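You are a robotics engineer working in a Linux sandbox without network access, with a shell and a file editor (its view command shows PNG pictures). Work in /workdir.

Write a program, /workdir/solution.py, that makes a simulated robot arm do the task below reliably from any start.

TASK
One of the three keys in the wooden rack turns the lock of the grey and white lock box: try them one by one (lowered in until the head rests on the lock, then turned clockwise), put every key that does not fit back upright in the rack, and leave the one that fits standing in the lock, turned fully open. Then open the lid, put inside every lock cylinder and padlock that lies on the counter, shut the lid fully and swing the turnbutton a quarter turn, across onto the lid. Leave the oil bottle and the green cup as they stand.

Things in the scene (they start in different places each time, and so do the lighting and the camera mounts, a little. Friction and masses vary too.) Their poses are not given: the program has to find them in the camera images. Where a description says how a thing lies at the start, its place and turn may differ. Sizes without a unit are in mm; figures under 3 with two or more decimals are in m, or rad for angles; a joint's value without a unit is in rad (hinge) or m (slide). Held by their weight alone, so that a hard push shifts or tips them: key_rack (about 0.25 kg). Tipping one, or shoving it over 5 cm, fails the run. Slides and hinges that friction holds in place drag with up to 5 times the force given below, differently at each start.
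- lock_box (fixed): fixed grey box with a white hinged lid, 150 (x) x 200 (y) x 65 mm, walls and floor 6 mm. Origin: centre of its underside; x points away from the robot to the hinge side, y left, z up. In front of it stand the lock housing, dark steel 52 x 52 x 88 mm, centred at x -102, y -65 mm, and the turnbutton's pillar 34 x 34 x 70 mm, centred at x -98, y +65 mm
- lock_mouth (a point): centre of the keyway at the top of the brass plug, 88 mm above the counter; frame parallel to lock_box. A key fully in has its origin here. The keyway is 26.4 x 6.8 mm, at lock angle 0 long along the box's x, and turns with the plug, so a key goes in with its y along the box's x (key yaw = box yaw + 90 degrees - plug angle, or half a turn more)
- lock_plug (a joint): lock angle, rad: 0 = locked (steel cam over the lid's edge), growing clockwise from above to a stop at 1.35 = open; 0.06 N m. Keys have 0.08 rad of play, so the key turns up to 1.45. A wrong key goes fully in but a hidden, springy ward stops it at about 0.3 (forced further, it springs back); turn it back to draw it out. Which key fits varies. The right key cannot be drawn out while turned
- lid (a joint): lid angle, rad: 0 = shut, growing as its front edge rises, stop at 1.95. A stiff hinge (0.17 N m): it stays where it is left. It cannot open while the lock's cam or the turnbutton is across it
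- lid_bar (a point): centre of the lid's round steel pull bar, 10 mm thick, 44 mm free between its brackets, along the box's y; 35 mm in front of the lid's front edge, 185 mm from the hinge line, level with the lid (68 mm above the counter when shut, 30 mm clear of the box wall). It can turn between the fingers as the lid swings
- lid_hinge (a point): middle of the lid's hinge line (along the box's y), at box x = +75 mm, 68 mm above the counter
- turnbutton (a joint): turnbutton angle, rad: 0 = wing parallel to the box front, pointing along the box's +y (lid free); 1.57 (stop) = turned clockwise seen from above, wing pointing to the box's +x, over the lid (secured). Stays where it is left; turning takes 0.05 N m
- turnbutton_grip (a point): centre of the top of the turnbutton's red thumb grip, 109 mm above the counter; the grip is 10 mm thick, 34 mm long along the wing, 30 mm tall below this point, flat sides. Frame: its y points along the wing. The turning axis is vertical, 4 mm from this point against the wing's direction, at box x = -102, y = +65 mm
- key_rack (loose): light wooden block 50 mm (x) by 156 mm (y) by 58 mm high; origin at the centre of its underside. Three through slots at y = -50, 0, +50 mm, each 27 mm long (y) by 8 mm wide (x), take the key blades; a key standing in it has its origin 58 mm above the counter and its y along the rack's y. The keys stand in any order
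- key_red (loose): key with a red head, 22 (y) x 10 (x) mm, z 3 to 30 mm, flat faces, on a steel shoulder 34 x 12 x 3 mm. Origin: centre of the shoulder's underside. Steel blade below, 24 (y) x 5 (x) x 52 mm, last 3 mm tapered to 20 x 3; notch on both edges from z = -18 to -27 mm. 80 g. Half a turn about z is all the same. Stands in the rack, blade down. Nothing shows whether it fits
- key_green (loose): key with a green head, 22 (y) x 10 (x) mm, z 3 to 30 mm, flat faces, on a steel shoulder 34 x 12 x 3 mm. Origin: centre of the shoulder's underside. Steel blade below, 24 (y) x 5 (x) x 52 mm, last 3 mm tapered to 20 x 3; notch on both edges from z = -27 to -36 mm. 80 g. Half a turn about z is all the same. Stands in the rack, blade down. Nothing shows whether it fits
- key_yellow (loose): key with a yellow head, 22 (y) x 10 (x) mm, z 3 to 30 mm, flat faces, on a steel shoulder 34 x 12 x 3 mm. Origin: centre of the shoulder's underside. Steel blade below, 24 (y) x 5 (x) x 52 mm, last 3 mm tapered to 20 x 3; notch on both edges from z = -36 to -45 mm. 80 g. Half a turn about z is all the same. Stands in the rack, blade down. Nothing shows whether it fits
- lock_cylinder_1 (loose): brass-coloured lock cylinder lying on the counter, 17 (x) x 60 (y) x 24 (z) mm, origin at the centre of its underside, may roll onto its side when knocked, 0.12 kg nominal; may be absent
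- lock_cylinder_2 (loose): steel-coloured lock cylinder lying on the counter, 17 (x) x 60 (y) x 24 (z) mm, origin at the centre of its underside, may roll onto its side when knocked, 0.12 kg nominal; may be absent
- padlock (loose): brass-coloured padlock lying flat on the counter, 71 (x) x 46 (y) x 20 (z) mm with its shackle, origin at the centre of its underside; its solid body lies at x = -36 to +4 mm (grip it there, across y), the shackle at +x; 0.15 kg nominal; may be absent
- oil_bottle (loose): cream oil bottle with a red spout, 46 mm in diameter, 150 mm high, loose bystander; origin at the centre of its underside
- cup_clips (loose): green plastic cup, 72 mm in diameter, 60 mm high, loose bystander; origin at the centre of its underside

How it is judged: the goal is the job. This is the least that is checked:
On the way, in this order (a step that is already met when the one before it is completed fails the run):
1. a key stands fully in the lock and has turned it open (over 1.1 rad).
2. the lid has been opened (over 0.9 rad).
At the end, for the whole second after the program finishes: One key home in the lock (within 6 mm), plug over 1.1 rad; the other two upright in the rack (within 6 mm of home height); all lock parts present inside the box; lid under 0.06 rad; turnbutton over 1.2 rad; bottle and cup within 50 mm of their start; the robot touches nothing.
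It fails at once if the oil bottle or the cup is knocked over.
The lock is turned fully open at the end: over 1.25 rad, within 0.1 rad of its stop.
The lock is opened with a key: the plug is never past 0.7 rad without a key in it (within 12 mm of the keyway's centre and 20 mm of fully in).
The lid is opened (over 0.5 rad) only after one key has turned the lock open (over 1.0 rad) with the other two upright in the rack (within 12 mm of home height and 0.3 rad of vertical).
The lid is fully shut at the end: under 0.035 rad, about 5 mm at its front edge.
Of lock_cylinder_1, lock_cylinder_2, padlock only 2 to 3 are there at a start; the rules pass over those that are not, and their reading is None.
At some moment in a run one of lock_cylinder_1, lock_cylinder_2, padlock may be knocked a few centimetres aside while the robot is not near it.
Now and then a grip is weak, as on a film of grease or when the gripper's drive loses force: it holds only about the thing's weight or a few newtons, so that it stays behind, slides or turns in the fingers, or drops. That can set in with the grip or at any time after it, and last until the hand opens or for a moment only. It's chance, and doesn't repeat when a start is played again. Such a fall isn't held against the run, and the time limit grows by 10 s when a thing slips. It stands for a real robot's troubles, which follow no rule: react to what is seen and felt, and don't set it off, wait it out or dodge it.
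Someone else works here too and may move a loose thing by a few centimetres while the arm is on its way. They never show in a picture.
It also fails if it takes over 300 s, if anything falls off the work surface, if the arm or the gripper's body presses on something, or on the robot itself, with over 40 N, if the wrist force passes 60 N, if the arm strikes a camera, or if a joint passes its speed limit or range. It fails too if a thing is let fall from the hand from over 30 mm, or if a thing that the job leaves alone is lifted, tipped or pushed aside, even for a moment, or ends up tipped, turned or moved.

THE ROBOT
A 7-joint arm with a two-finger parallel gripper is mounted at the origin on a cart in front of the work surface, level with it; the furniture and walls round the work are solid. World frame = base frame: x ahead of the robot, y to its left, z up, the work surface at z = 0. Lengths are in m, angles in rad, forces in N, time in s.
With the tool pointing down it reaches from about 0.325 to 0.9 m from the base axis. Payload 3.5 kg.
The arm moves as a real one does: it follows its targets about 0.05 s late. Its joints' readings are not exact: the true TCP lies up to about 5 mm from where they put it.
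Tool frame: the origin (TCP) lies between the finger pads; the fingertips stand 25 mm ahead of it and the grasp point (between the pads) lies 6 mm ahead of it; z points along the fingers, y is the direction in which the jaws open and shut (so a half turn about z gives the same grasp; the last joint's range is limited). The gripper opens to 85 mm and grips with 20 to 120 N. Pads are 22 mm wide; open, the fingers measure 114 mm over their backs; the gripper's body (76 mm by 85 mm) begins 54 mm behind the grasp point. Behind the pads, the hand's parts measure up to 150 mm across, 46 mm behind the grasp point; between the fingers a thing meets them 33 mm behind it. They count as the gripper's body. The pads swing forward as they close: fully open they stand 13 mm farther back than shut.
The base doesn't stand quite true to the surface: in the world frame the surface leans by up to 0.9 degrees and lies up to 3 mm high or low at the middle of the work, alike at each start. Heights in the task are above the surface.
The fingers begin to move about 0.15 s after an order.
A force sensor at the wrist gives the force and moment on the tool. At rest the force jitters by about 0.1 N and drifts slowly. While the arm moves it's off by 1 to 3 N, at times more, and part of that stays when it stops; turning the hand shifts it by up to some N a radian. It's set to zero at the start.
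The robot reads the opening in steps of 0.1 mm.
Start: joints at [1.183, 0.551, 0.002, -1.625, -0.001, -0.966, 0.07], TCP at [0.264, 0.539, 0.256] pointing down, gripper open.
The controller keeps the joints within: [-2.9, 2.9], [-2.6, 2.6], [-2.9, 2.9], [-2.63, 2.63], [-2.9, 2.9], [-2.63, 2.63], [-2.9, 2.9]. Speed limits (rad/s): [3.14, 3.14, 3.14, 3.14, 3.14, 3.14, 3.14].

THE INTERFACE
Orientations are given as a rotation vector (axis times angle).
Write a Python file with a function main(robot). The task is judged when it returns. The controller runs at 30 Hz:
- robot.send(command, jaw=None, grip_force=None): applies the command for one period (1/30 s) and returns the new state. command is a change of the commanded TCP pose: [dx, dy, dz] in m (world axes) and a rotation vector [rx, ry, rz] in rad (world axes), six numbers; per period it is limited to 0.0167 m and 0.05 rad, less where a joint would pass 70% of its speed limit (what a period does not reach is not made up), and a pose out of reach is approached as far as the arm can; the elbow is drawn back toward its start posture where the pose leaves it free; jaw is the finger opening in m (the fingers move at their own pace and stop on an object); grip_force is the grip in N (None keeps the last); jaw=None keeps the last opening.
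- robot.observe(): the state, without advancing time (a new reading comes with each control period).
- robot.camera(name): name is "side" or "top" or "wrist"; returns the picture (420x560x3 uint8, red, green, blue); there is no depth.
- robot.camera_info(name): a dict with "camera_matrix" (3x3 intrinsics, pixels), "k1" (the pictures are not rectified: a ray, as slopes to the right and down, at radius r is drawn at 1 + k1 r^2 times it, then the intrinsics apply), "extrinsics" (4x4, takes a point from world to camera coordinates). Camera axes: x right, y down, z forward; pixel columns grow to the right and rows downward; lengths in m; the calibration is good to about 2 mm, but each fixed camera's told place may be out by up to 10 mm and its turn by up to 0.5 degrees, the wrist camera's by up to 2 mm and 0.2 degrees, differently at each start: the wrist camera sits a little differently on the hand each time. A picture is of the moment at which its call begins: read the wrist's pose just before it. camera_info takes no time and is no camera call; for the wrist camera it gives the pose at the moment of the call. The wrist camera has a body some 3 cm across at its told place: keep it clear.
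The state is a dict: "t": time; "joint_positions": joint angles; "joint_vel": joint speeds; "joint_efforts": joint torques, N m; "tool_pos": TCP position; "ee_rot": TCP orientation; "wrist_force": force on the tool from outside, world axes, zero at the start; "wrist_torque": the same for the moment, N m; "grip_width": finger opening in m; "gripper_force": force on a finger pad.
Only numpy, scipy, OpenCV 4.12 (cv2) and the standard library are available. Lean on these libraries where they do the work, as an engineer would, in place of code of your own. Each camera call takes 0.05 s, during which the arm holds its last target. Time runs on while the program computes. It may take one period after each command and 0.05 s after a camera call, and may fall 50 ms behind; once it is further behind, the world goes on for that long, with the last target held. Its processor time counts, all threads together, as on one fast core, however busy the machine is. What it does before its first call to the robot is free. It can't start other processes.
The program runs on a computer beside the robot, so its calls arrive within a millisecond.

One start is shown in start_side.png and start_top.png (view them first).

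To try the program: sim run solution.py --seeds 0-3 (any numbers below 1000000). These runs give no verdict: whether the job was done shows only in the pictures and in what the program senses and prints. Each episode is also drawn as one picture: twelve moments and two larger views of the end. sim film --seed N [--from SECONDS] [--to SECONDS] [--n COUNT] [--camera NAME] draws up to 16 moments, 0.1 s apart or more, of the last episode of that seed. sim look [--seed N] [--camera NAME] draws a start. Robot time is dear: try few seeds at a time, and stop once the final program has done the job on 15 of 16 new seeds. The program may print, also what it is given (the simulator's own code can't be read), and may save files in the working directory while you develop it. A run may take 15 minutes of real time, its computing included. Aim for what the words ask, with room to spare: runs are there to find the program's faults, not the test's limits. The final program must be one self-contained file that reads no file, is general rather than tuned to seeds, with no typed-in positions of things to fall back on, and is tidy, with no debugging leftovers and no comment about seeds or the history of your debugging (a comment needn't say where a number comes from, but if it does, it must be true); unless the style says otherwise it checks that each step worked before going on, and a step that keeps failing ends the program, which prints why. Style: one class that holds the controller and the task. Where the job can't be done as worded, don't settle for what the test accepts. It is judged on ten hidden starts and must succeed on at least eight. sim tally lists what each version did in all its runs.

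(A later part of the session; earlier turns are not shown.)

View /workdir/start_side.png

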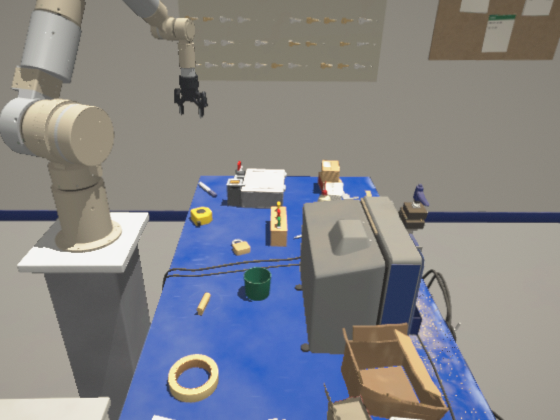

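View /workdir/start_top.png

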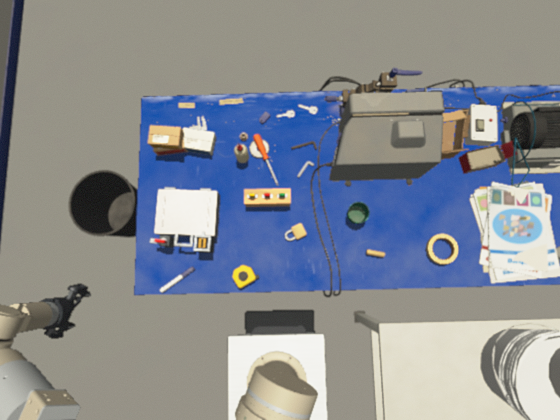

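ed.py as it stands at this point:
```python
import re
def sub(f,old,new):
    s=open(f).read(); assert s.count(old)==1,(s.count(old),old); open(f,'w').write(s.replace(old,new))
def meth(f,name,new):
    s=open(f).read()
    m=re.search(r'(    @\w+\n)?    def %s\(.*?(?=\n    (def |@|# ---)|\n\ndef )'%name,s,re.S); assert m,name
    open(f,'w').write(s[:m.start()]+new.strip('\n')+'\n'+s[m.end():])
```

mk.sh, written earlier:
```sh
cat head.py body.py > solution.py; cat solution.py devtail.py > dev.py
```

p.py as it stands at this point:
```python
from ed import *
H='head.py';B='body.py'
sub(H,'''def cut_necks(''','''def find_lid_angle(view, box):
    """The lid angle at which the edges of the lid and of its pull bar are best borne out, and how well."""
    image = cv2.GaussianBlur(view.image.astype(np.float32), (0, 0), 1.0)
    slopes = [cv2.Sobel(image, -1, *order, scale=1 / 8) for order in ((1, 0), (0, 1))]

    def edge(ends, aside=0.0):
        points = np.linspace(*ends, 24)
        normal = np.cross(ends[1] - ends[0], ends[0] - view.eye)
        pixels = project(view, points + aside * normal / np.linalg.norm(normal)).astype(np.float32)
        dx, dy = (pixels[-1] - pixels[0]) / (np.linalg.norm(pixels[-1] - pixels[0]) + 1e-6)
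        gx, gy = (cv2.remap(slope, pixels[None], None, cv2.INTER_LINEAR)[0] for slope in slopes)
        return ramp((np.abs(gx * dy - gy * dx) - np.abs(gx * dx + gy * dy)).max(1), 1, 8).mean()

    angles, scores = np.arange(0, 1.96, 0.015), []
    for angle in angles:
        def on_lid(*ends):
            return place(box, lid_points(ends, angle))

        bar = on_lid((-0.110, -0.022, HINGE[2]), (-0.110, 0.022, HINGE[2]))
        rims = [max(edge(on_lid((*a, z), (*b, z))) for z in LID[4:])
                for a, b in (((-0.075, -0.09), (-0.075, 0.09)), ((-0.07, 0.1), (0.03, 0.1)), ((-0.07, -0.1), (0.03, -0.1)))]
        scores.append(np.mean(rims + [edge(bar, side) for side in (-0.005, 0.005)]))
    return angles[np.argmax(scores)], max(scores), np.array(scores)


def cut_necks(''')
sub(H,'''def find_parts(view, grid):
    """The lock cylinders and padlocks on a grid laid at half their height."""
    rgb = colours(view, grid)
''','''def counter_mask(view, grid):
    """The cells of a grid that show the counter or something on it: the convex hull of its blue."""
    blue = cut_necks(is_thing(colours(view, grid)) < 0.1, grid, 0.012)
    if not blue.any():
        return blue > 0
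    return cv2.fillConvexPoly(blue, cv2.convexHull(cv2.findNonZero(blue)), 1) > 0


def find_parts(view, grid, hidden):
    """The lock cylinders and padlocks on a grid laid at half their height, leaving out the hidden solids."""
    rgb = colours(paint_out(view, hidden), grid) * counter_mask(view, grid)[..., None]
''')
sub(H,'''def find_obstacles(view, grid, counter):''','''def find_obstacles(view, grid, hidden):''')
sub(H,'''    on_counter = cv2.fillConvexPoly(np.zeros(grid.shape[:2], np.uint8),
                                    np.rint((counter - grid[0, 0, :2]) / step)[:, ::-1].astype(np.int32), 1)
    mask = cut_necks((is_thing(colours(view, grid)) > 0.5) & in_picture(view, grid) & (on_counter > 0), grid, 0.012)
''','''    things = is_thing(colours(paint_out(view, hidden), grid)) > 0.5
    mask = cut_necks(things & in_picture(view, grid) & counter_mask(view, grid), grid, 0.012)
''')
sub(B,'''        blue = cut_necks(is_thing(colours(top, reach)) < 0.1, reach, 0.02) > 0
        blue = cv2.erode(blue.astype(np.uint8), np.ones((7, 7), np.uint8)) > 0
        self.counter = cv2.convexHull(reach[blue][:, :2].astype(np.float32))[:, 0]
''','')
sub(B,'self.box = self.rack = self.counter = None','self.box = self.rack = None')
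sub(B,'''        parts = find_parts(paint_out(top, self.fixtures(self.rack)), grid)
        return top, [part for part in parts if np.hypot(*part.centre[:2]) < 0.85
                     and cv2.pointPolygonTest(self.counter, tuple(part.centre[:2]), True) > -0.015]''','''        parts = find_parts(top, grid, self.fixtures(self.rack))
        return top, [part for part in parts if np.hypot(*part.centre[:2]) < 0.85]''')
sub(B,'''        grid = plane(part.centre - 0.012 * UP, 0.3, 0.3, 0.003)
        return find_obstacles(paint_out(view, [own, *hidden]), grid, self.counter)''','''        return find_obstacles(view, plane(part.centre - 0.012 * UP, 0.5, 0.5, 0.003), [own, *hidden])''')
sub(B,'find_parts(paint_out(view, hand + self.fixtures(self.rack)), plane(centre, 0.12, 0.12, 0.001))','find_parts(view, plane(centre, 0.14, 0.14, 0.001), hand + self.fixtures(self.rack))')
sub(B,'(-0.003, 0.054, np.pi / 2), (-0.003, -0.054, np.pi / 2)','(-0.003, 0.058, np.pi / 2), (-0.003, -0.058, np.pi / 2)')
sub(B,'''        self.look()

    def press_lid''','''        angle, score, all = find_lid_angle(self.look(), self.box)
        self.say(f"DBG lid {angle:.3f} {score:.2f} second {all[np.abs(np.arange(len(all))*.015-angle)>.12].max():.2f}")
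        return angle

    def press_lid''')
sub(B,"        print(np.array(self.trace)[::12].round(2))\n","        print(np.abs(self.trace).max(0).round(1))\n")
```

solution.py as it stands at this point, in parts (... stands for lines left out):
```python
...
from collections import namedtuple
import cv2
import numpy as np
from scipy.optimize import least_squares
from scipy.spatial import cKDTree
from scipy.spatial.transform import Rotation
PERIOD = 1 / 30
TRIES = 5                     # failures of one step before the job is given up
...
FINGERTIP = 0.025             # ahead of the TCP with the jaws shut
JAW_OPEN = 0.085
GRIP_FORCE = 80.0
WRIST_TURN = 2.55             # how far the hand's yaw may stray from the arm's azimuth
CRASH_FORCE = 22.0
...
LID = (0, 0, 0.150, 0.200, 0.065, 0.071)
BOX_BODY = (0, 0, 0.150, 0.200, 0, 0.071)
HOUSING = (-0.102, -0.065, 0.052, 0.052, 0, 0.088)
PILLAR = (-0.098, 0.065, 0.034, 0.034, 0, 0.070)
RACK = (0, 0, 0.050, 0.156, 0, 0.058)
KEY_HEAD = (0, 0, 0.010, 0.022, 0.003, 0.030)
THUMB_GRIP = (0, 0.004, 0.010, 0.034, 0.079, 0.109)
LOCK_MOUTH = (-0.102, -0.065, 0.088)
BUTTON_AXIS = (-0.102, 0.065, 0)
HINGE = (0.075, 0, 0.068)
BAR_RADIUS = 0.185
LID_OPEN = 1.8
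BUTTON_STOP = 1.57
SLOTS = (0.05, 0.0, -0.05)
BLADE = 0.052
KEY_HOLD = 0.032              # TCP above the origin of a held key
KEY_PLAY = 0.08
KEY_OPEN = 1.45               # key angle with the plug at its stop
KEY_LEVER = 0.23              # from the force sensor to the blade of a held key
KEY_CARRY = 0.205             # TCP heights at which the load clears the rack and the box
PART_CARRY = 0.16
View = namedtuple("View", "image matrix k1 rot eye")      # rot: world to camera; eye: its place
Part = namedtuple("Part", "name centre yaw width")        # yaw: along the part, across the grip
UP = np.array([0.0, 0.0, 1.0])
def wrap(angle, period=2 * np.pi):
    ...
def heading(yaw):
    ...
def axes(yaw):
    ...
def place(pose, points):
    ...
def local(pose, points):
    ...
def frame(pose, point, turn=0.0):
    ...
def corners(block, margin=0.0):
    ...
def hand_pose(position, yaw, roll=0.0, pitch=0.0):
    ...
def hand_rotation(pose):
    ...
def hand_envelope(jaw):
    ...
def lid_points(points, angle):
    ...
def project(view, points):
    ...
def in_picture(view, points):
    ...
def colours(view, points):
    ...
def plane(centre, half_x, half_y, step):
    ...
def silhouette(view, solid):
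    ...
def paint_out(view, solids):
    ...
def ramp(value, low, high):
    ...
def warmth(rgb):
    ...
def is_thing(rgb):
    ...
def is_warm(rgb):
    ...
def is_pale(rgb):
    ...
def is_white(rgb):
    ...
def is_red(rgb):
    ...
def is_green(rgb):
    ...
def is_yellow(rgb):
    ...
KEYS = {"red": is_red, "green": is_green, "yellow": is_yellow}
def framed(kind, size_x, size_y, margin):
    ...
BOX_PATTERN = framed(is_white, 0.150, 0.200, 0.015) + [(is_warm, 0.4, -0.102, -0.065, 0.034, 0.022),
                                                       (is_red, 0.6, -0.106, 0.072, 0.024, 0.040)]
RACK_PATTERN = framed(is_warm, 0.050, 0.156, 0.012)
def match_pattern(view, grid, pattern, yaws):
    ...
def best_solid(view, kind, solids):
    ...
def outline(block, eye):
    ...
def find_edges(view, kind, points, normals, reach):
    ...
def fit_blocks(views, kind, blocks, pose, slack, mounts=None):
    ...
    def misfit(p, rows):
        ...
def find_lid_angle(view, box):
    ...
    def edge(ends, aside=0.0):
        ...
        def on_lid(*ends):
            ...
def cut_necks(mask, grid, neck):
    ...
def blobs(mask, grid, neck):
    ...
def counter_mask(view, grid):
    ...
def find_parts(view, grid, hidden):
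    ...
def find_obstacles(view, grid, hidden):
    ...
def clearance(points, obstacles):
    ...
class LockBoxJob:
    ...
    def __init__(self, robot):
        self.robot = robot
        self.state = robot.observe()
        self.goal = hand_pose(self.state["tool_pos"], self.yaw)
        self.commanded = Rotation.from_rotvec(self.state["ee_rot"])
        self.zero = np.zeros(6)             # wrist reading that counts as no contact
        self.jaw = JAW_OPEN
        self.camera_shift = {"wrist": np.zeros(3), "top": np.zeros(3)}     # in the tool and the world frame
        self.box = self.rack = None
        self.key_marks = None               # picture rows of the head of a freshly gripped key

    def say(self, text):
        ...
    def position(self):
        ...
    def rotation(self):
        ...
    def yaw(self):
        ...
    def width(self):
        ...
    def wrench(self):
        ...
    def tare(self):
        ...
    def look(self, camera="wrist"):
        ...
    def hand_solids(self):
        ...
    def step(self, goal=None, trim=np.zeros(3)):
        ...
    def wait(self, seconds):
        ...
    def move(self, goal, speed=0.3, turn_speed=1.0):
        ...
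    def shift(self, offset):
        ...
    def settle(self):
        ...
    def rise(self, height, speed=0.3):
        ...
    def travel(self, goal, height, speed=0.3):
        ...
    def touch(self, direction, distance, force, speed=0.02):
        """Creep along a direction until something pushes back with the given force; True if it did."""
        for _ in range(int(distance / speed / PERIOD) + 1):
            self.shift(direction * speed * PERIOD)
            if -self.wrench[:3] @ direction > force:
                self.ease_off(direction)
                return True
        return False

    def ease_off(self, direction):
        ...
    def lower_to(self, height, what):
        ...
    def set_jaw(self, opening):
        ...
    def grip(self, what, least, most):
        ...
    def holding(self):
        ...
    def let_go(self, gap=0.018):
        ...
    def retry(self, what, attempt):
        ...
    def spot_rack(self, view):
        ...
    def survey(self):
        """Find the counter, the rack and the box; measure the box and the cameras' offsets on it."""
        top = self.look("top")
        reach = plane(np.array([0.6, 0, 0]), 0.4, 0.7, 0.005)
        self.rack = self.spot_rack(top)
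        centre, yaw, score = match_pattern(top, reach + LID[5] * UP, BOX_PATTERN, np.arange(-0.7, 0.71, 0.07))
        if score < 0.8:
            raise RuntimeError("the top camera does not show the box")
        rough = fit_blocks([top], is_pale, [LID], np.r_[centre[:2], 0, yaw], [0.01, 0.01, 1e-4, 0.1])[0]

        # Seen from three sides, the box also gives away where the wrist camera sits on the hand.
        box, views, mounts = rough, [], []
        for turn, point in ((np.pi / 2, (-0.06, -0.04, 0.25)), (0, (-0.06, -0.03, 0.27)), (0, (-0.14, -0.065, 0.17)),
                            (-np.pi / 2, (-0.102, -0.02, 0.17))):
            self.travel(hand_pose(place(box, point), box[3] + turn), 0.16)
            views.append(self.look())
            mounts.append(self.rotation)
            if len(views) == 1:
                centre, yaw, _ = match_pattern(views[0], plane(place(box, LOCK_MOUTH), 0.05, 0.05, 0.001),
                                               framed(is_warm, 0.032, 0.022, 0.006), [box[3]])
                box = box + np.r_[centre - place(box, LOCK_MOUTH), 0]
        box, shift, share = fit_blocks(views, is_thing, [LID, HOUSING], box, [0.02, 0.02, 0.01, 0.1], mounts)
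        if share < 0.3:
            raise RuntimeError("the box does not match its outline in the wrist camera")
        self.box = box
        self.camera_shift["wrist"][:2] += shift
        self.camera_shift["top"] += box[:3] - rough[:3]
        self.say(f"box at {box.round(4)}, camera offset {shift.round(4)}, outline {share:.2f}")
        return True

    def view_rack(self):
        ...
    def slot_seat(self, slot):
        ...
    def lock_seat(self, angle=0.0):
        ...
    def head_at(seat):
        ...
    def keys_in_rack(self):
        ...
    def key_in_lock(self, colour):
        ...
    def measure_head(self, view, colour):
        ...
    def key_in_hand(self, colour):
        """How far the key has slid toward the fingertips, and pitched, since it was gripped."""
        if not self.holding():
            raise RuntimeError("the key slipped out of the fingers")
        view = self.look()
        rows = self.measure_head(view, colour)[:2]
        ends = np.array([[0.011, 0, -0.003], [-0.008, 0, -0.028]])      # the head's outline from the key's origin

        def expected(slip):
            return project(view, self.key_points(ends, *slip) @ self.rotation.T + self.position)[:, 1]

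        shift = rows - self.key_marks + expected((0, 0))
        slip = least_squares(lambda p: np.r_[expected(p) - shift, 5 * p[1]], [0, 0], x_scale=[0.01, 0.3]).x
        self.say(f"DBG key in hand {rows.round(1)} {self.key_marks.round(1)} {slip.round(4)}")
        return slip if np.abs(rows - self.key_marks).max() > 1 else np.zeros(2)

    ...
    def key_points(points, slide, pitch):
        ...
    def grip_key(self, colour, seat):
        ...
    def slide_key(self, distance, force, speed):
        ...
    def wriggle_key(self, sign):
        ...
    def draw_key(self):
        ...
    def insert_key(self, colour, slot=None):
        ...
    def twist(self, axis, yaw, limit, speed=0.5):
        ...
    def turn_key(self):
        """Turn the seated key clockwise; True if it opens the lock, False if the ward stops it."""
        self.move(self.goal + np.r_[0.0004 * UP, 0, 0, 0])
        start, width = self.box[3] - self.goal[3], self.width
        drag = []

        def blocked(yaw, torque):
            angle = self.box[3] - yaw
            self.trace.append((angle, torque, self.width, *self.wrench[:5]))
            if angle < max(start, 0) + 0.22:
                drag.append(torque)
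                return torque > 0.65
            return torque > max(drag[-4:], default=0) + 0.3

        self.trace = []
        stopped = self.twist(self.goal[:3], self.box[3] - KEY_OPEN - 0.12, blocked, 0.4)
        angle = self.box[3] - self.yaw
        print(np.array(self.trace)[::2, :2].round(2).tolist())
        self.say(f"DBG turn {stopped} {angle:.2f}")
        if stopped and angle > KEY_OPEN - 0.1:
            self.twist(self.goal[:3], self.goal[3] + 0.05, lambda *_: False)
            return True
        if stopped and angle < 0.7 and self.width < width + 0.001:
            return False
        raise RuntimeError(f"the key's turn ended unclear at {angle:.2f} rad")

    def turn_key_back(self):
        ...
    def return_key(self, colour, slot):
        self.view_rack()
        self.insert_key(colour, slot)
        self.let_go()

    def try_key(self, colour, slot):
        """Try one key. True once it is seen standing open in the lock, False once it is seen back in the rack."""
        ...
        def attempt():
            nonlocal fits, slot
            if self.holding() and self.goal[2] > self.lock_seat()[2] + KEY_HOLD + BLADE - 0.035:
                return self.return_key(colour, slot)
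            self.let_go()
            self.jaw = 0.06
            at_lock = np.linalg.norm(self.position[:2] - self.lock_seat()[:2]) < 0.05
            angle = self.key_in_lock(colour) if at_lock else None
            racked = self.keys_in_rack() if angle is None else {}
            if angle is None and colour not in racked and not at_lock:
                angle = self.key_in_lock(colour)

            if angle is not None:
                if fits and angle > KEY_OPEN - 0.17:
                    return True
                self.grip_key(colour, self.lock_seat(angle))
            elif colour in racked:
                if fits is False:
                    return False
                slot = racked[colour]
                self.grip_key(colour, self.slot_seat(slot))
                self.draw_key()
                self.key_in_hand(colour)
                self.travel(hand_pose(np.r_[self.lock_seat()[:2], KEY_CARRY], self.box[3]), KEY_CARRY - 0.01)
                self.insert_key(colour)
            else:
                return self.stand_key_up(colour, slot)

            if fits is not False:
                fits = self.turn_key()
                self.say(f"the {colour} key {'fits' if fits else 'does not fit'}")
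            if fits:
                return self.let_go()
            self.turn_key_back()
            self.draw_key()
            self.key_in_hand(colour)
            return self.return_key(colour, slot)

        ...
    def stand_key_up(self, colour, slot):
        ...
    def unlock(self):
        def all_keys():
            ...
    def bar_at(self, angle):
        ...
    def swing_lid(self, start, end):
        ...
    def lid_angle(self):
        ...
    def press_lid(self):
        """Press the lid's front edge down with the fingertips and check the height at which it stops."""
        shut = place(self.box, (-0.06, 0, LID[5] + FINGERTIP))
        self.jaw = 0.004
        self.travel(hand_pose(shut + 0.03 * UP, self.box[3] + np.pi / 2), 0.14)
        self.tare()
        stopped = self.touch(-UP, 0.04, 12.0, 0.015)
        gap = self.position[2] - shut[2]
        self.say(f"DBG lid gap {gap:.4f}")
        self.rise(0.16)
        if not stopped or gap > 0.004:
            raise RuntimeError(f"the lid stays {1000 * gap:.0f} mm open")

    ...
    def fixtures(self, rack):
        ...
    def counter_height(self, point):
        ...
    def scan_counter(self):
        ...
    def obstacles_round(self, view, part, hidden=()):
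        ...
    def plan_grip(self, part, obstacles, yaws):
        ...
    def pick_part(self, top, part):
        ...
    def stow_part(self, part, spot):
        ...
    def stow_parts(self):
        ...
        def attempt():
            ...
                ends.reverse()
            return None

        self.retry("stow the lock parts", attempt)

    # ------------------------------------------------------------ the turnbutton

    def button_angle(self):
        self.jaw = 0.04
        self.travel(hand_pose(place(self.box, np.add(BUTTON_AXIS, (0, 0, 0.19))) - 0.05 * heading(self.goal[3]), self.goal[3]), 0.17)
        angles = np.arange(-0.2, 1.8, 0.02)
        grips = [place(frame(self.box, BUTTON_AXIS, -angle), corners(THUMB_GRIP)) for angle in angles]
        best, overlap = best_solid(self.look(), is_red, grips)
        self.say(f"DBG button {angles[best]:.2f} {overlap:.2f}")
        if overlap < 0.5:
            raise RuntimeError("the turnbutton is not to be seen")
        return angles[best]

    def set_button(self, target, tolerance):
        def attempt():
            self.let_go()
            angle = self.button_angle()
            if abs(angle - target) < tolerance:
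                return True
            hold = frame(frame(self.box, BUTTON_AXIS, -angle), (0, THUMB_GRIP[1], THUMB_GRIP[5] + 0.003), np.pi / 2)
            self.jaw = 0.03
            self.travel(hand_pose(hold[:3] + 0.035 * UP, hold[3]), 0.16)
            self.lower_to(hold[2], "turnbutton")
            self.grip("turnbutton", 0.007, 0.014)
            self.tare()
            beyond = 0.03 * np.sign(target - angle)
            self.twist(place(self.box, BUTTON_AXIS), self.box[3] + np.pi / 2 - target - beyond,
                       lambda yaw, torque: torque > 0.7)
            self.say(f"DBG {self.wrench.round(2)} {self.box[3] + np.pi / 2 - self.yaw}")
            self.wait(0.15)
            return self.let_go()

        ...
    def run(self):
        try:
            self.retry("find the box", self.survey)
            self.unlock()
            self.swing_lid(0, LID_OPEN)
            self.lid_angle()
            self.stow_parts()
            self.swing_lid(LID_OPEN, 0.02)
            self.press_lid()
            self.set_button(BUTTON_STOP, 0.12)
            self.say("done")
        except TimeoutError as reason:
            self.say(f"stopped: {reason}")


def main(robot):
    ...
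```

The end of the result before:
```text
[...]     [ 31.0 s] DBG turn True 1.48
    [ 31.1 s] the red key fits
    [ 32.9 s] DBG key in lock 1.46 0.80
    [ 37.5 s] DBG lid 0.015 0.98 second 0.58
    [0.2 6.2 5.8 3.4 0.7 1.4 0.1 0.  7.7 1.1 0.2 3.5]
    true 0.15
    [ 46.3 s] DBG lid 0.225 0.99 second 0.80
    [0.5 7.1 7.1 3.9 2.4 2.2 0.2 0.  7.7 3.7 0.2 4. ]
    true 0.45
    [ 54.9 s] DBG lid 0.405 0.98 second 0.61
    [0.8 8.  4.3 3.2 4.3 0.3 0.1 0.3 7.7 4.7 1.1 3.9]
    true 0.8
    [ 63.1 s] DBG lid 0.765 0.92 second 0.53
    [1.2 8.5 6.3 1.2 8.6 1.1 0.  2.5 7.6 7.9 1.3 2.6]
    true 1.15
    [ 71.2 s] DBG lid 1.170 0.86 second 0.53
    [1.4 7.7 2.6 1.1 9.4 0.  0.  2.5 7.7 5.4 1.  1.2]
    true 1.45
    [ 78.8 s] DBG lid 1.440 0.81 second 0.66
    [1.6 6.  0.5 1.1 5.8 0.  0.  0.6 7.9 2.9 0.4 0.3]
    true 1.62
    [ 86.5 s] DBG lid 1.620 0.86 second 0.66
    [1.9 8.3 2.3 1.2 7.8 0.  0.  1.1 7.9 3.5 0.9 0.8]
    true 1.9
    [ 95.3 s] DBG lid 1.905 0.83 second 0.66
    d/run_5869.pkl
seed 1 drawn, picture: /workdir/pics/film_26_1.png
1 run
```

```bash
cd /workdir; cat > p.py <<'E'
from ed import *
H='head.py';B='body.py'
sub(H,', max(scores), np.array(scores)',', max(scores)')
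meth(B,'lid_angle','''
    def measure_lid(self):
        self.let_go()
        self.rise(self.goal[2] + 0.03)
        self.jaw = JAW_OPEN
        self.travel(hand_pose(place(self.box, (0, 0, 0.35)), self.box[3] + np.pi / 2), 0.31)
        angle, score = find_lid_angle(self.look(), self.box)
        self.say(f"DBG lid {angle:.3f} {score:.2f}")
        if score < 0.55:
            raise RuntimeError("the lid is not to be made out")
        return angle

    def open_lid(self):
        def attempt():
            start, self.lid = self.lid, None
            if start is None:
                start = self.measure_lid()
                if start > LID_OPEN - 0.08:
                    self.lid = start
                    return True
            return self.swing_lid(start, LID_OPEN)

        self.retry("open the lid", attempt)
        self.say(f"the lid is open at {self.lid:.2f} rad")

    def shut_lid(self):
        def attempt():
            start, self.lid = self.lid, None
            start = self.measure_lid() if start is None else start
            if start > 0.1:
                self.swing_lid(start, 0.02)
            return self.press_lid()

        self.retry("shut the lid", attempt)
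        self.say("the lid is shut")
''')
sub(B,'''mm open")
''','''mm open")
        return True
''')
sub(B,'''        self.let_go()
        self.rise(self.goal[2] + 0.04)
''','''        self.let_go()
        if np.linalg.norm(force) > 25:
            raise RuntimeError(f"the lid is blocked at {angle:.2f} rad")
''')
sub(B,'''        self.jaw = 0.004
''','''        self.rise(0.14)
        self.jaw = 0.004
''')
sub(B,"        self.key_marks = None ","        self.lid = 0.0                      # None while its angle is not known\n        self.key_marks = None ")
sub(B,'''            self.swing_lid(0, LID_OPEN)
            self.lid_angle()
            self.stow_parts()
            self.swing_lid(LID_OPEN, 0.02)
            self.press_lid()
''','''            if self.button > 0.45:
                self.set_button(0.1, 0.2)
            self.open_lid()
            self.stow_parts()
            self.shut_lid()
''')
meth(B,'button_angle','''
    def find_button(self, view):
        """The turnbutton's angle in a wrist view."""
        angles = np.arange(-0.2, 1.8, 0.02)
        grips = [place(frame(self.box, BUTTON_AXIS, -angle), corners(THUMB_GRIP)) for angle in angles]
        best, overlap = best_solid(view, is_red, grips)
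        self.say(f"DBG button {angles[best]:.2f} {overlap:.2f}")
        if overlap < 0.5:
            raise RuntimeError("the turnbutton is not to be seen")
        return angles[best]
''')
sub(B,'''            angle = self.button_angle()
''','''            above = place(self.box, np.add(BUTTON_AXIS, 0.19 * UP)) - 0.05 * heading(self.goal[3])
            self.travel(hand_pose(above, self.goal[3]), 0.17)
            angle = self.find_button(self.look())
''')
sub(B,'''        self.say(f"box at''','''        self.button = self.find_button(views[1])
        self.say(f"box at''')
sub(B,'self.box = self.rack = None','self.box = self.rack = self.button = None')
sub(B,'''self.trace)[::2, :2].round(2).tolist())''','''self.trace)[::(2 if angle < 1 else 12), :2].round(2).tolist())''')
sub(B,'''        self.say(f"DBG key in hand {rows''','''        if np.abs(rows - self.key_marks).max() > 0.6: self.say(f"DBG key in hand {rows''')
E
python3 p.py; sh mk.sh; time sim run dev.py --seeds 2-5
```

```text
seed 2: ran (152.94 s, 0.74 s of it while the program computed)
  peaks (forces smoothed over 0.04 s; joint_speed as a share of its limit): {'wrist_N': 17.25, 'joint_speed': 0.47}; upsets: ['lock_cylinder_1 was moved 19 mm at 15.8 s', 'padlock knocked at 58.8 s']
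  printed:
    [  8.5 s] DBG button -0.20 0.77
    [  8.5 s] box at [ 0.5501  0.2675 -0.0044 -0.1661], camera offset [0.002  0.0004], outline 0.55
    [ 17.5 s] DBG aside 0.0003
    [ 23.5 s] DBG seat [ 0.0002  0.0003 -0.    ] 0.000
    [ 25.9 s] DBG insert True left 0.0419 off [0. 0.]
    [ 26.7 s] DBG wriggle 0.67 [-0.0003 -0.0006  0.    ]
    [ 29.1 s] DBG insert True left 0.0017 off [-0.001 -0.   ]
    [[0.0, 0.01], [0.02, 0.02], [0.05, 0.02], [0.07, 0.06], [0.1, 0.25], [0.13, 0.24], [0.15, 0.25], [0.18, 0.25], [0.21, 0.26], [0.23, 0.31], [0.26, 0.35], [0.28, 0.44], [0.31, 0.58]]
    [ 30.2 s] DBG turn True 0.31
    [ 30.2 s] the red key does not fit
    [ 37.4 s] DBG seat [-0.0008 -0.0001  0.    ] 0.000
    [ 41.7 s] DBG insert True left 0.0014 off [0. 0.]
    [ 49.0 s] DBG aside 0.0001
    [ 53.6 s] DBG key in hand [254.9 327. ] [254.2 327.5] [ 0.0001 -0.0337]
    [ 54.8 s] DBG seat [ 0.0002  0.0003 -0.    ] 0.000
    [ 54.9 s] DBG key in hand [254.9 326.9] [254.2 327.5] [ 0.0001 -0.0348]
    [ 57.3 s] DBG insert True left 0.0419 off [-0.  0.]
    [ 58.2 s] DBG wriggle 0.83 [ 0.0004 -0.0007  0.    ]
    [ 60.5 s] DBG key in hand [254.9 327. ] [254.2 327.5] [ 0.0001 -0.0327]
    [ 60.5 s] DBG insert True left 0.0017 off [-0.0011  0.0003]
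    [[0.0, 0.01], [0.15, 0.25], [0.31, 0.24], [0.47, 0.25], [0.63, 0.25], [0.79, 0.25], [0.95, 0.25], [1.11, 0.25], [1.27, 0.25], [1.43, 0.26]]
    [ 64.6 s] DBG turn True 1.47
    [ 64.7 s] the yellow key fits
    [ 66.5 s] DBG key in lock 1.42 0.72
    [ 1.8  9.2  5.3  6.6 12.3  1.4  4.   9.7  7.9  9.3  0.6  4.6]
    [ 81.7 s] DBG lid 1.785 0.77
    [ 81.7 s] the lid is open at 1.78 rad
    [ 84.4 s] on the counter: ['brass cylinder', 'padlock']
    [ 84.4 s] DBG plan [ 0.371 -0.369  0.027 -1.893  0.     0.   ] gap 0.0500
    [ 89.1 s] DBG Part(name='padlock', centre=array([ 0.376 , -0.3661,  0.0172]), yaw=np.float64(4.390638440917467), width=0.046)
    [ 89.1 s] DBG plan [ 0.376 -0.366  0.032 -1.893  0.     0.   ] gap 0.0500
    [ 93.1 s] DBG short -0.0107
    [101.7 s] DBG set down 0.0021 0.044187000000000004
    [105.2 s] on the counter: ['brass cylinder']
    [105.2 s] DBG plan [ 0.573 -0.1    0.029 -0.197 -0.1    0.   ] gap 0.0092
    [108.8 s] DBG Part(name='brass cylinder', centre=array([ 0.5735, -0.1   ,  0.0131]), yaw=np.float64(-0.20232162965959433), width=0.017)
    [108.8 s] DBG plan [ 0.574 -0.1    0.028 -0.202  0.     0.   ] gap 0.0096
    [112.8 s] DBG short -0.0027
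    [121.7 s] DBG set down 0.0067 0.0143
    [124.9 s] on the counter: []
    [ 1.8 10.6  2.9  5.6  6.6  0.1  2.8  0.8  8.   6.7  2.   7.4]
    [140.4 s] DBG lid gap 0.0012
    [141.0 s] the lid is shut
    [142.4 s] DBG button -0.00 0.85
    [149.2 s] DBG [-3.26 -0.94  1.04 -0.48 -0.13  0.39] 1.5737233839335332
    [151.5 s] DBG button 1.58 0.86
    [151.5 s] done
    d/run_5500.pkl
seed 3: ran (209.24 s, 1.02 s of it while the program computed)
  peaks (forces smoothed over 0.04 s; joint_speed as a share of its limit): {'wrist_N': 28.01, 'joint_speed': 0.53}; upsets: ['lock_cylinder_1 was moved 25 mm at 10.6 s', 'padlock knocked at 36.8 s']
  printed:
    [  8.4 s] DBG button -0.00 0.79
    [  8.4 s] box at [ 0.5307  0.2829 -0.0042  0.0315], camera offset [0.0006 0.0011], outline 0.54
    [ 17.0 s] DBG aside -0.0001
    [ 19.0 s] DBG key in hand [251. 324.] [251.1 324.9] [ 0.0005 -0.0176]
    [ 22.2 s] DBG seat [0.0002 0.0007 0.    ] 0.000
    [ 26.4 s] DBG insert True left 0.0023 off [-0.0006  0.    ]
    [[0.0, 0.0], [0.02, 0.01], [0.05, 0.01], [0.08, 0.05], [0.1, 0.16], [0.13, 0.17], [0.15, 0.16], [0.18, 0.16], [0.21, 0.18], [0.23, 0.22], [0.26, 0.27], [0.28, 0.36], [0.31, 0.51]]
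    [ 27.6 s] DBG turn True 0.31
    [ 27.6 s] the red key does not fit
    [ 32.8 s] DBG key in hand [251. 324.] [251.1 324.9] [ 0.0005 -0.0175]
    [ 34.4 s] DBG seat [-0.0007 -0.0003  0.    ] 0.000
    [ 34.4 s] DBG key in hand [251. 324.] [251.1 324.9] [ 0.0005 -0.017 ]
    [ 38.7 s] DBG insert True left 0.0012 off [0. 0.]
    [ 46.0 s] DBG aside 0.0000
    [ 48.0 s] DBG key in hand [246.  315.2] [251. 324.] [ 0.006  -0.0101]
    [ 50.2 s] DBG key in hand [246.1 315.7] [251. 324.] [ 0.0057 -0.0034]
    [ 51.4 s] DBG seat [ 0.0001  0.0007 -0.    ] 0.000
    [ 51.4 s] DBG key in hand [246.  315.7] [251. 324.] [ 0.0057 -0.003 ]
    [ 55.4 s] DBG key in hand [246.1 315.7] [251. 324.] [ 0.0057 -0.0034]
    [ 55.4 s] DBG insert True left 0.0027 off [-0.0006  0.    ]
    [[0.0, 0.0], [0.02, -0.01], [0.05, -0.0], [0.08, 0.02], [0.1, 0.04], [0.13, 0.17], [0.15, 0.16], [0.18, 0.16], [0.21, 0.18], [0.23, 0.22], [0.26, 0.25], [0.28, 0.35], [0.31, 0.48]]
    [ 56.5 s] DBG turn True 0.32
    [ 56.5 s] the green key does not fit
    [ 59.6 s] DBG key in hand [246.  315.7] [251. 324.] [ 0.0057 -0.0027]
    [ 61.7 s] DBG key in hand [246. 315.] [251. 324.] [ 0.0062 -0.0132]
    [ 63.0 s] DBG seat [ 0.0004 -0.0001  0.    ] 0.000
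    [ 63.0 s] DBG key in hand [246.  315.2] [251. 324.] [ 0.006  -0.0103]
    [ 67.5 s] DBG key in hand [246.  315.2] [251. 324.] [ 0.006  -0.0087]
    [ 67.5 s] DBG insert True left 0.0015 off [-0.0002 -0.    ]
    [ 74.9 s] DBG aside -0.0000
    [ 80.3 s] DBG seat [0.0001 0.0007 0.    ] 0.000
    [ 80.3 s] DBG key in hand [251.2 323.8] [251. 323.] [-0.0004  0.01  ]
    [ 82.5 s] DBG key in hand [251.1 323.8] [251. 323.] [-0.0004  0.0105]
    [ 82.5 s] DBG insert True left 0.0427 off [ 0. -0.]
    [ 83.3 s] DBG wriggle 0.70 [-0.0002 -0.0007  0.    ]
    [ 85.7 s] DBG key in hand [251.2 323.7] [251. 323.] [-0.0004  0.0093]
    [ 85.7 s] DBG insert True left 0.0024 off [-0.001  -0.0001]
    [[0.0, 0.01], [0.15, 0.17], [0.31, 0.17], [0.47, 0.17], [0.63, 0.17], [0.79, 0.17], [0.95, 0.17], [1.11, 0.17], [1.27, 0.17], [1.43, 0.17]]
    [ 89.7 s] DBG turn True 1.47
    [ 89.8 s] the yellow key fits
    [ 91.6 s] DBG key in lock 1.36 0.75
    [ 1.8 11.4  6.4  6.9 12.7  1.9  4.1  9.7  7.9 10.5  1.5  4.7]
    [106.8 s] DBG lid 1.785 0.78
    [106.8 s] the lid is open at 1.78 rad
    [108.8 s] on the counter: ['brass cylinder', 'padlock', 'steel cylinder']
    [108.8 s] DBG plan [ 0.406 -0.285  0.027  1.326  0.     0.   ] gap 0.0324
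    [112.0 s] DBG Part(name='padlock', centre=array([ 0.4097, -0.2803,  0.0185]), yaw=np.float64(1.343997483687843), width=0.046)
    [112.0 s] DBG plan [ 0.41  -0.28   0.033  1.344  0.     0.   ] gap 0.0312
    [116.0 s] DBG short -0.0124
    [117.3 s] stow the lock parts: the padlock slipped out of the fingers
    [121.2 s] on the counter: ['brass cylinder', 'padlock', 'steel cylinder']
    [121.2 s] DBG plan [ 0.403 -0.282  0.027  1.326  0.     0.   ] gap 0.0353
    [125.2 s] DBG Part(name='padlock', centre=array([ 0.407 , -0.2774,  0.0184]), yaw=np.float64(1.3258176475330126), width=0.046)
    [125.2 s] DBG plan [ 0.407 -0.277  0.033  1.326  0.     0.   ] gap 0.0343
    [129.2 s] DBG short -0.0124
    [137.4 s] DBG set down 0.0021 0.044187000000000004
    [141.1 s] on the counter: ['brass cylinder', 'steel cylinder']
    [141.1 s] DBG plan [ 0.427 -0.06   0.027 -1.03   0.     0.   ] gap 0.0500
    [144.3 s] DBG Part(name='brass cylinder', centre=array([ 0.4297, -0.0584,  0.0149]), yaw=np.float64(-1.03037695917263), width=0.017)
    [144.3 s] DBG plan [ 0.43  -0.058  0.03  -1.03   0.     0.   ] gap 0.0500
    [147.9 s] DBG short -0.0058
    [157.5 s] DBG set down 0.0057 0.0143
    [161.7 s] on the counter: ['steel cylinder']
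    [161.7 s] DBG plan [ 0.515 -0.352  0.029 -0.852  0.1    0.   ] gap 0.0205
    [165.7 s] DBG Part(name='steel cylinder', centre=array([ 0.5185, -0.345 ,  0.0195]), yaw=np.float64(-0.8584386852442341), width=0.017)
    [165.7 s] DBG plan [ 0.518 -0.345  0.035 -0.858  0.     0.   ] gap 0.0255
    [169.5 s] DBG short -0.0077
    [178.5 s] DBG set down 0.0065 0.0143
    [182.3 s] on the counter: []
    [ 1.8 10.   2.9  5.6  6.2  0.   3.   1.   7.9  8.2  0.5  7.8]
    [197.2 s] DBG lid gap 0.0008
    [197.8 s] the lid is shut
    [199.2 s] DBG button 0.16 0.86
    [205.7 s] DBG [-0.78 -0.24  2.51 -0.1  -0.18  0.27] 1.5819409930420092
    [207.7 s] DBG button 1.60 0.88
    [207.7 s] done
    d/run_5306.pkl
seed 4: ran (117.98 s, 0.75 s of it while the program computed)
  peaks (forces smoothed over 0.04 s; joint_speed as a share of its limit): {'wrist_N': 16.04, 'joint_speed': 0.51}
  printed:
    [  8.9 s] DBG button 0.36 0.78
    [  8.9 s] box at [ 0.5476  0.2814 -0.0064 -0.0041], camera offset [0.0005 0.001 ], outline 0.57
    [ 18.2 s] DBG aside 0.0001
    [ 24.6 s] DBG seat [0.0003 0.0007 0.    ] 0.000
    [ 28.6 s] DBG insert True left 0.0019 off [-0.0007 -0.    ]
    [[0.0, -0.0], [0.15, 0.1], [0.31, 0.09], [0.47, 0.08], [0.63, 0.08], [0.79, 0.08], [0.95, 0.08], [1.11, 0.08], [1.27, 0.07], [1.43, 0.07]]
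    [ 32.7 s] DBG turn True 1.47
    [ 32.8 s] the red key fits
    [ 34.6 s] DBG key in lock 1.40 0.80
    [ 1.8  9.5  6.1  6.5 13.3  1.8  3.7  9.7  8.   9.4  1.5  4.6]
    [ 49.8 s] DBG lid 1.800 0.76
    [ 49.8 s] the lid is open at 1.80 rad
    [ 51.8 s] on the counter: ['brass cylinder', 'steel cylinder']
    [ 51.8 s] DBG plan [0.556 0.082 0.034 1.373 0.35  0.   ] gap 0.0084
    [ 55.0 s] DBG Part(name='brass cylinder', centre=array([0.5517, 0.0797, 0.0086]), yaw=np.float64(1.3940874824715712), width=0.017)
    [ 55.0 s] DBG plan [0.56  0.078 0.03  1.394 0.35  0.   ] gap 0.0180
    [ 59.0 s] DBG short -0.0004
    [ 66.0 s] DBG set down 0.0157 0.013871000000000001
    [ 69.6 s] on the counter: ['steel cylinder']
    [ 69.6 s] DBG plan [ 0.406 -0.344  0.027 -1.373  0.     0.   ] gap 0.0500
    [ 73.9 s] DBG Part(name='steel cylinder', centre=array([ 0.4118, -0.3446,  0.015 ]), yaw=np.float64(-1.3597029935186378), width=0.017)
    [ 73.9 s] DBG plan [ 0.412 -0.345  0.03  -1.36   0.     0.   ] gap 0.0500
    [ 77.6 s] DBG short -0.0039
    [ 87.3 s] DBG set down 0.0088 0.0143
    [ 91.7 s] on the counter: []
    [1.8 7.6 4.4 5.  8.1 0.9 2.2 1.3 8.  7.2 0.5 5.2]
    [105.9 s] DBG lid gap 0.0032
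    [106.4 s] the lid is shut
    [108.3 s] DBG button 0.32 0.82
    [114.5 s] DBG [-1.71  3.76  1.38  0.07 -0.21  0.67] 1.572486863818191
    [116.6 s] DBG button 1.56 0.85
    [116.6 s] done
    d/run_5475.pkl
seed 5: ran (90.62 s, 1.11 s of it while the program computed)
  peaks (forces smoothed over 0.04 s; joint_speed as a share of its limit): {'wrist_N': 13.83, 'joint_speed': 0.43}; upsets: ['lock_cylinder_2 knocked at 61.9 s']
  printed:
    [  8.9 s] DBG button -0.02 0.78
    [  8.9 s] box at [ 0.554   0.2805 -0.0056 -0.0889], camera offset [-0.0007  0.0004], outline 0.53
    [ 17.9 s] DBG aside 0.0002
    [ 24.2 s] DBG seat [ 0.0004  0.0004 -0.    ] 0.001
    [ 28.4 s] DBG insert True left 0.0020 off [-0.0007  0.0002]
    [[0.0, -0.0], [0.15, 0.15], [0.31, 0.14], [0.47, 0.13], [0.63, 0.11], [0.79, 0.11], [0.95, 0.1], [1.11, 0.09], [1.27, 0.08], [1.43, 0.06]]
    [ 32.5 s] DBG turn True 1.47
    [ 32.5 s] the green key fits
    [ 34.4 s] DBG key in lock 1.42 0.81
    [ 1.8  9.3  5.7  5.9 13.1  1.6  4.1  9.6  7.9  9.4  0.9  4.6]
    [ 49.6 s] DBG lid 1.740 0.70
    [ 49.6 s] the lid is open at 1.74 rad
    [ 52.3 s] on the counter: ['brass cylinder', 'steel cylinder']
    [ 52.3 s] DBG plan [ 0.466 -0.377  0.029 -1.326  0.1    0.   ] gap 0.0188
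    [ 56.5 s] stow the lock parts: the brass cylinder is not where the top camera showed it
    [ 61.0 s] on the counter: ['brass cylinder', 'steel cylinder']
    [ 61.0 s] DBG plan [ 0.466 -0.377  0.029 -1.326  0.1    0.   ] gap 0.0205
    [ 64.8 s] stow the lock parts: the brass cylinder is not where the top camera showed it
    [ 69.4 s] on the counter: ['brass cylinder', 'steel cylinder']
    [ 69.4 s] DBG plan [ 0.465 -0.377  0.029 -1.326  0.1    0.   ] gap 0.0205
    [ 73.0 s] stow the lock parts: the brass cylinder is not where the top camera showed it
    [ 77.5 s] on the counter: ['brass cylinder', 'steel cylinder']
    [ 77.5 s] DBG plan [ 0.466 -0.377  0.029 -1.326  0.1    0.   ] gap 0.0194
    [ 81.1 s] stow the lock parts: the brass cylinder is not where the top camera showed it
    [ 85.6 s] on the counter: ['brass cylinder', 'steel cylinder']
    [ 85.6 s] DBG plan [ 0.466 -0.377  0.029 -1.326  0.1    0.   ] gap 0.0205
    [ 89.2 s] stow the lock parts: the brass cylinder is not where the top camera showed it
    [ 89.2 s] stopped: could not stow the lock parts: the brass cylinder is not where the top camera showed it
    d/run_5540.pkl
seed 2 drawn, picture: /workdir/pics/film_30_2.png
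seed 3 drawn, picture: /workdir/pics/film_30_3.png
seed 4 drawn, picture: /workdir/pics/film_30_4.png
seed 5 drawn, picture: /workdir/pics/film_30_5.png
4 run

real	3m13.105s
user	0m0.035s
sys	0m0.001s
```

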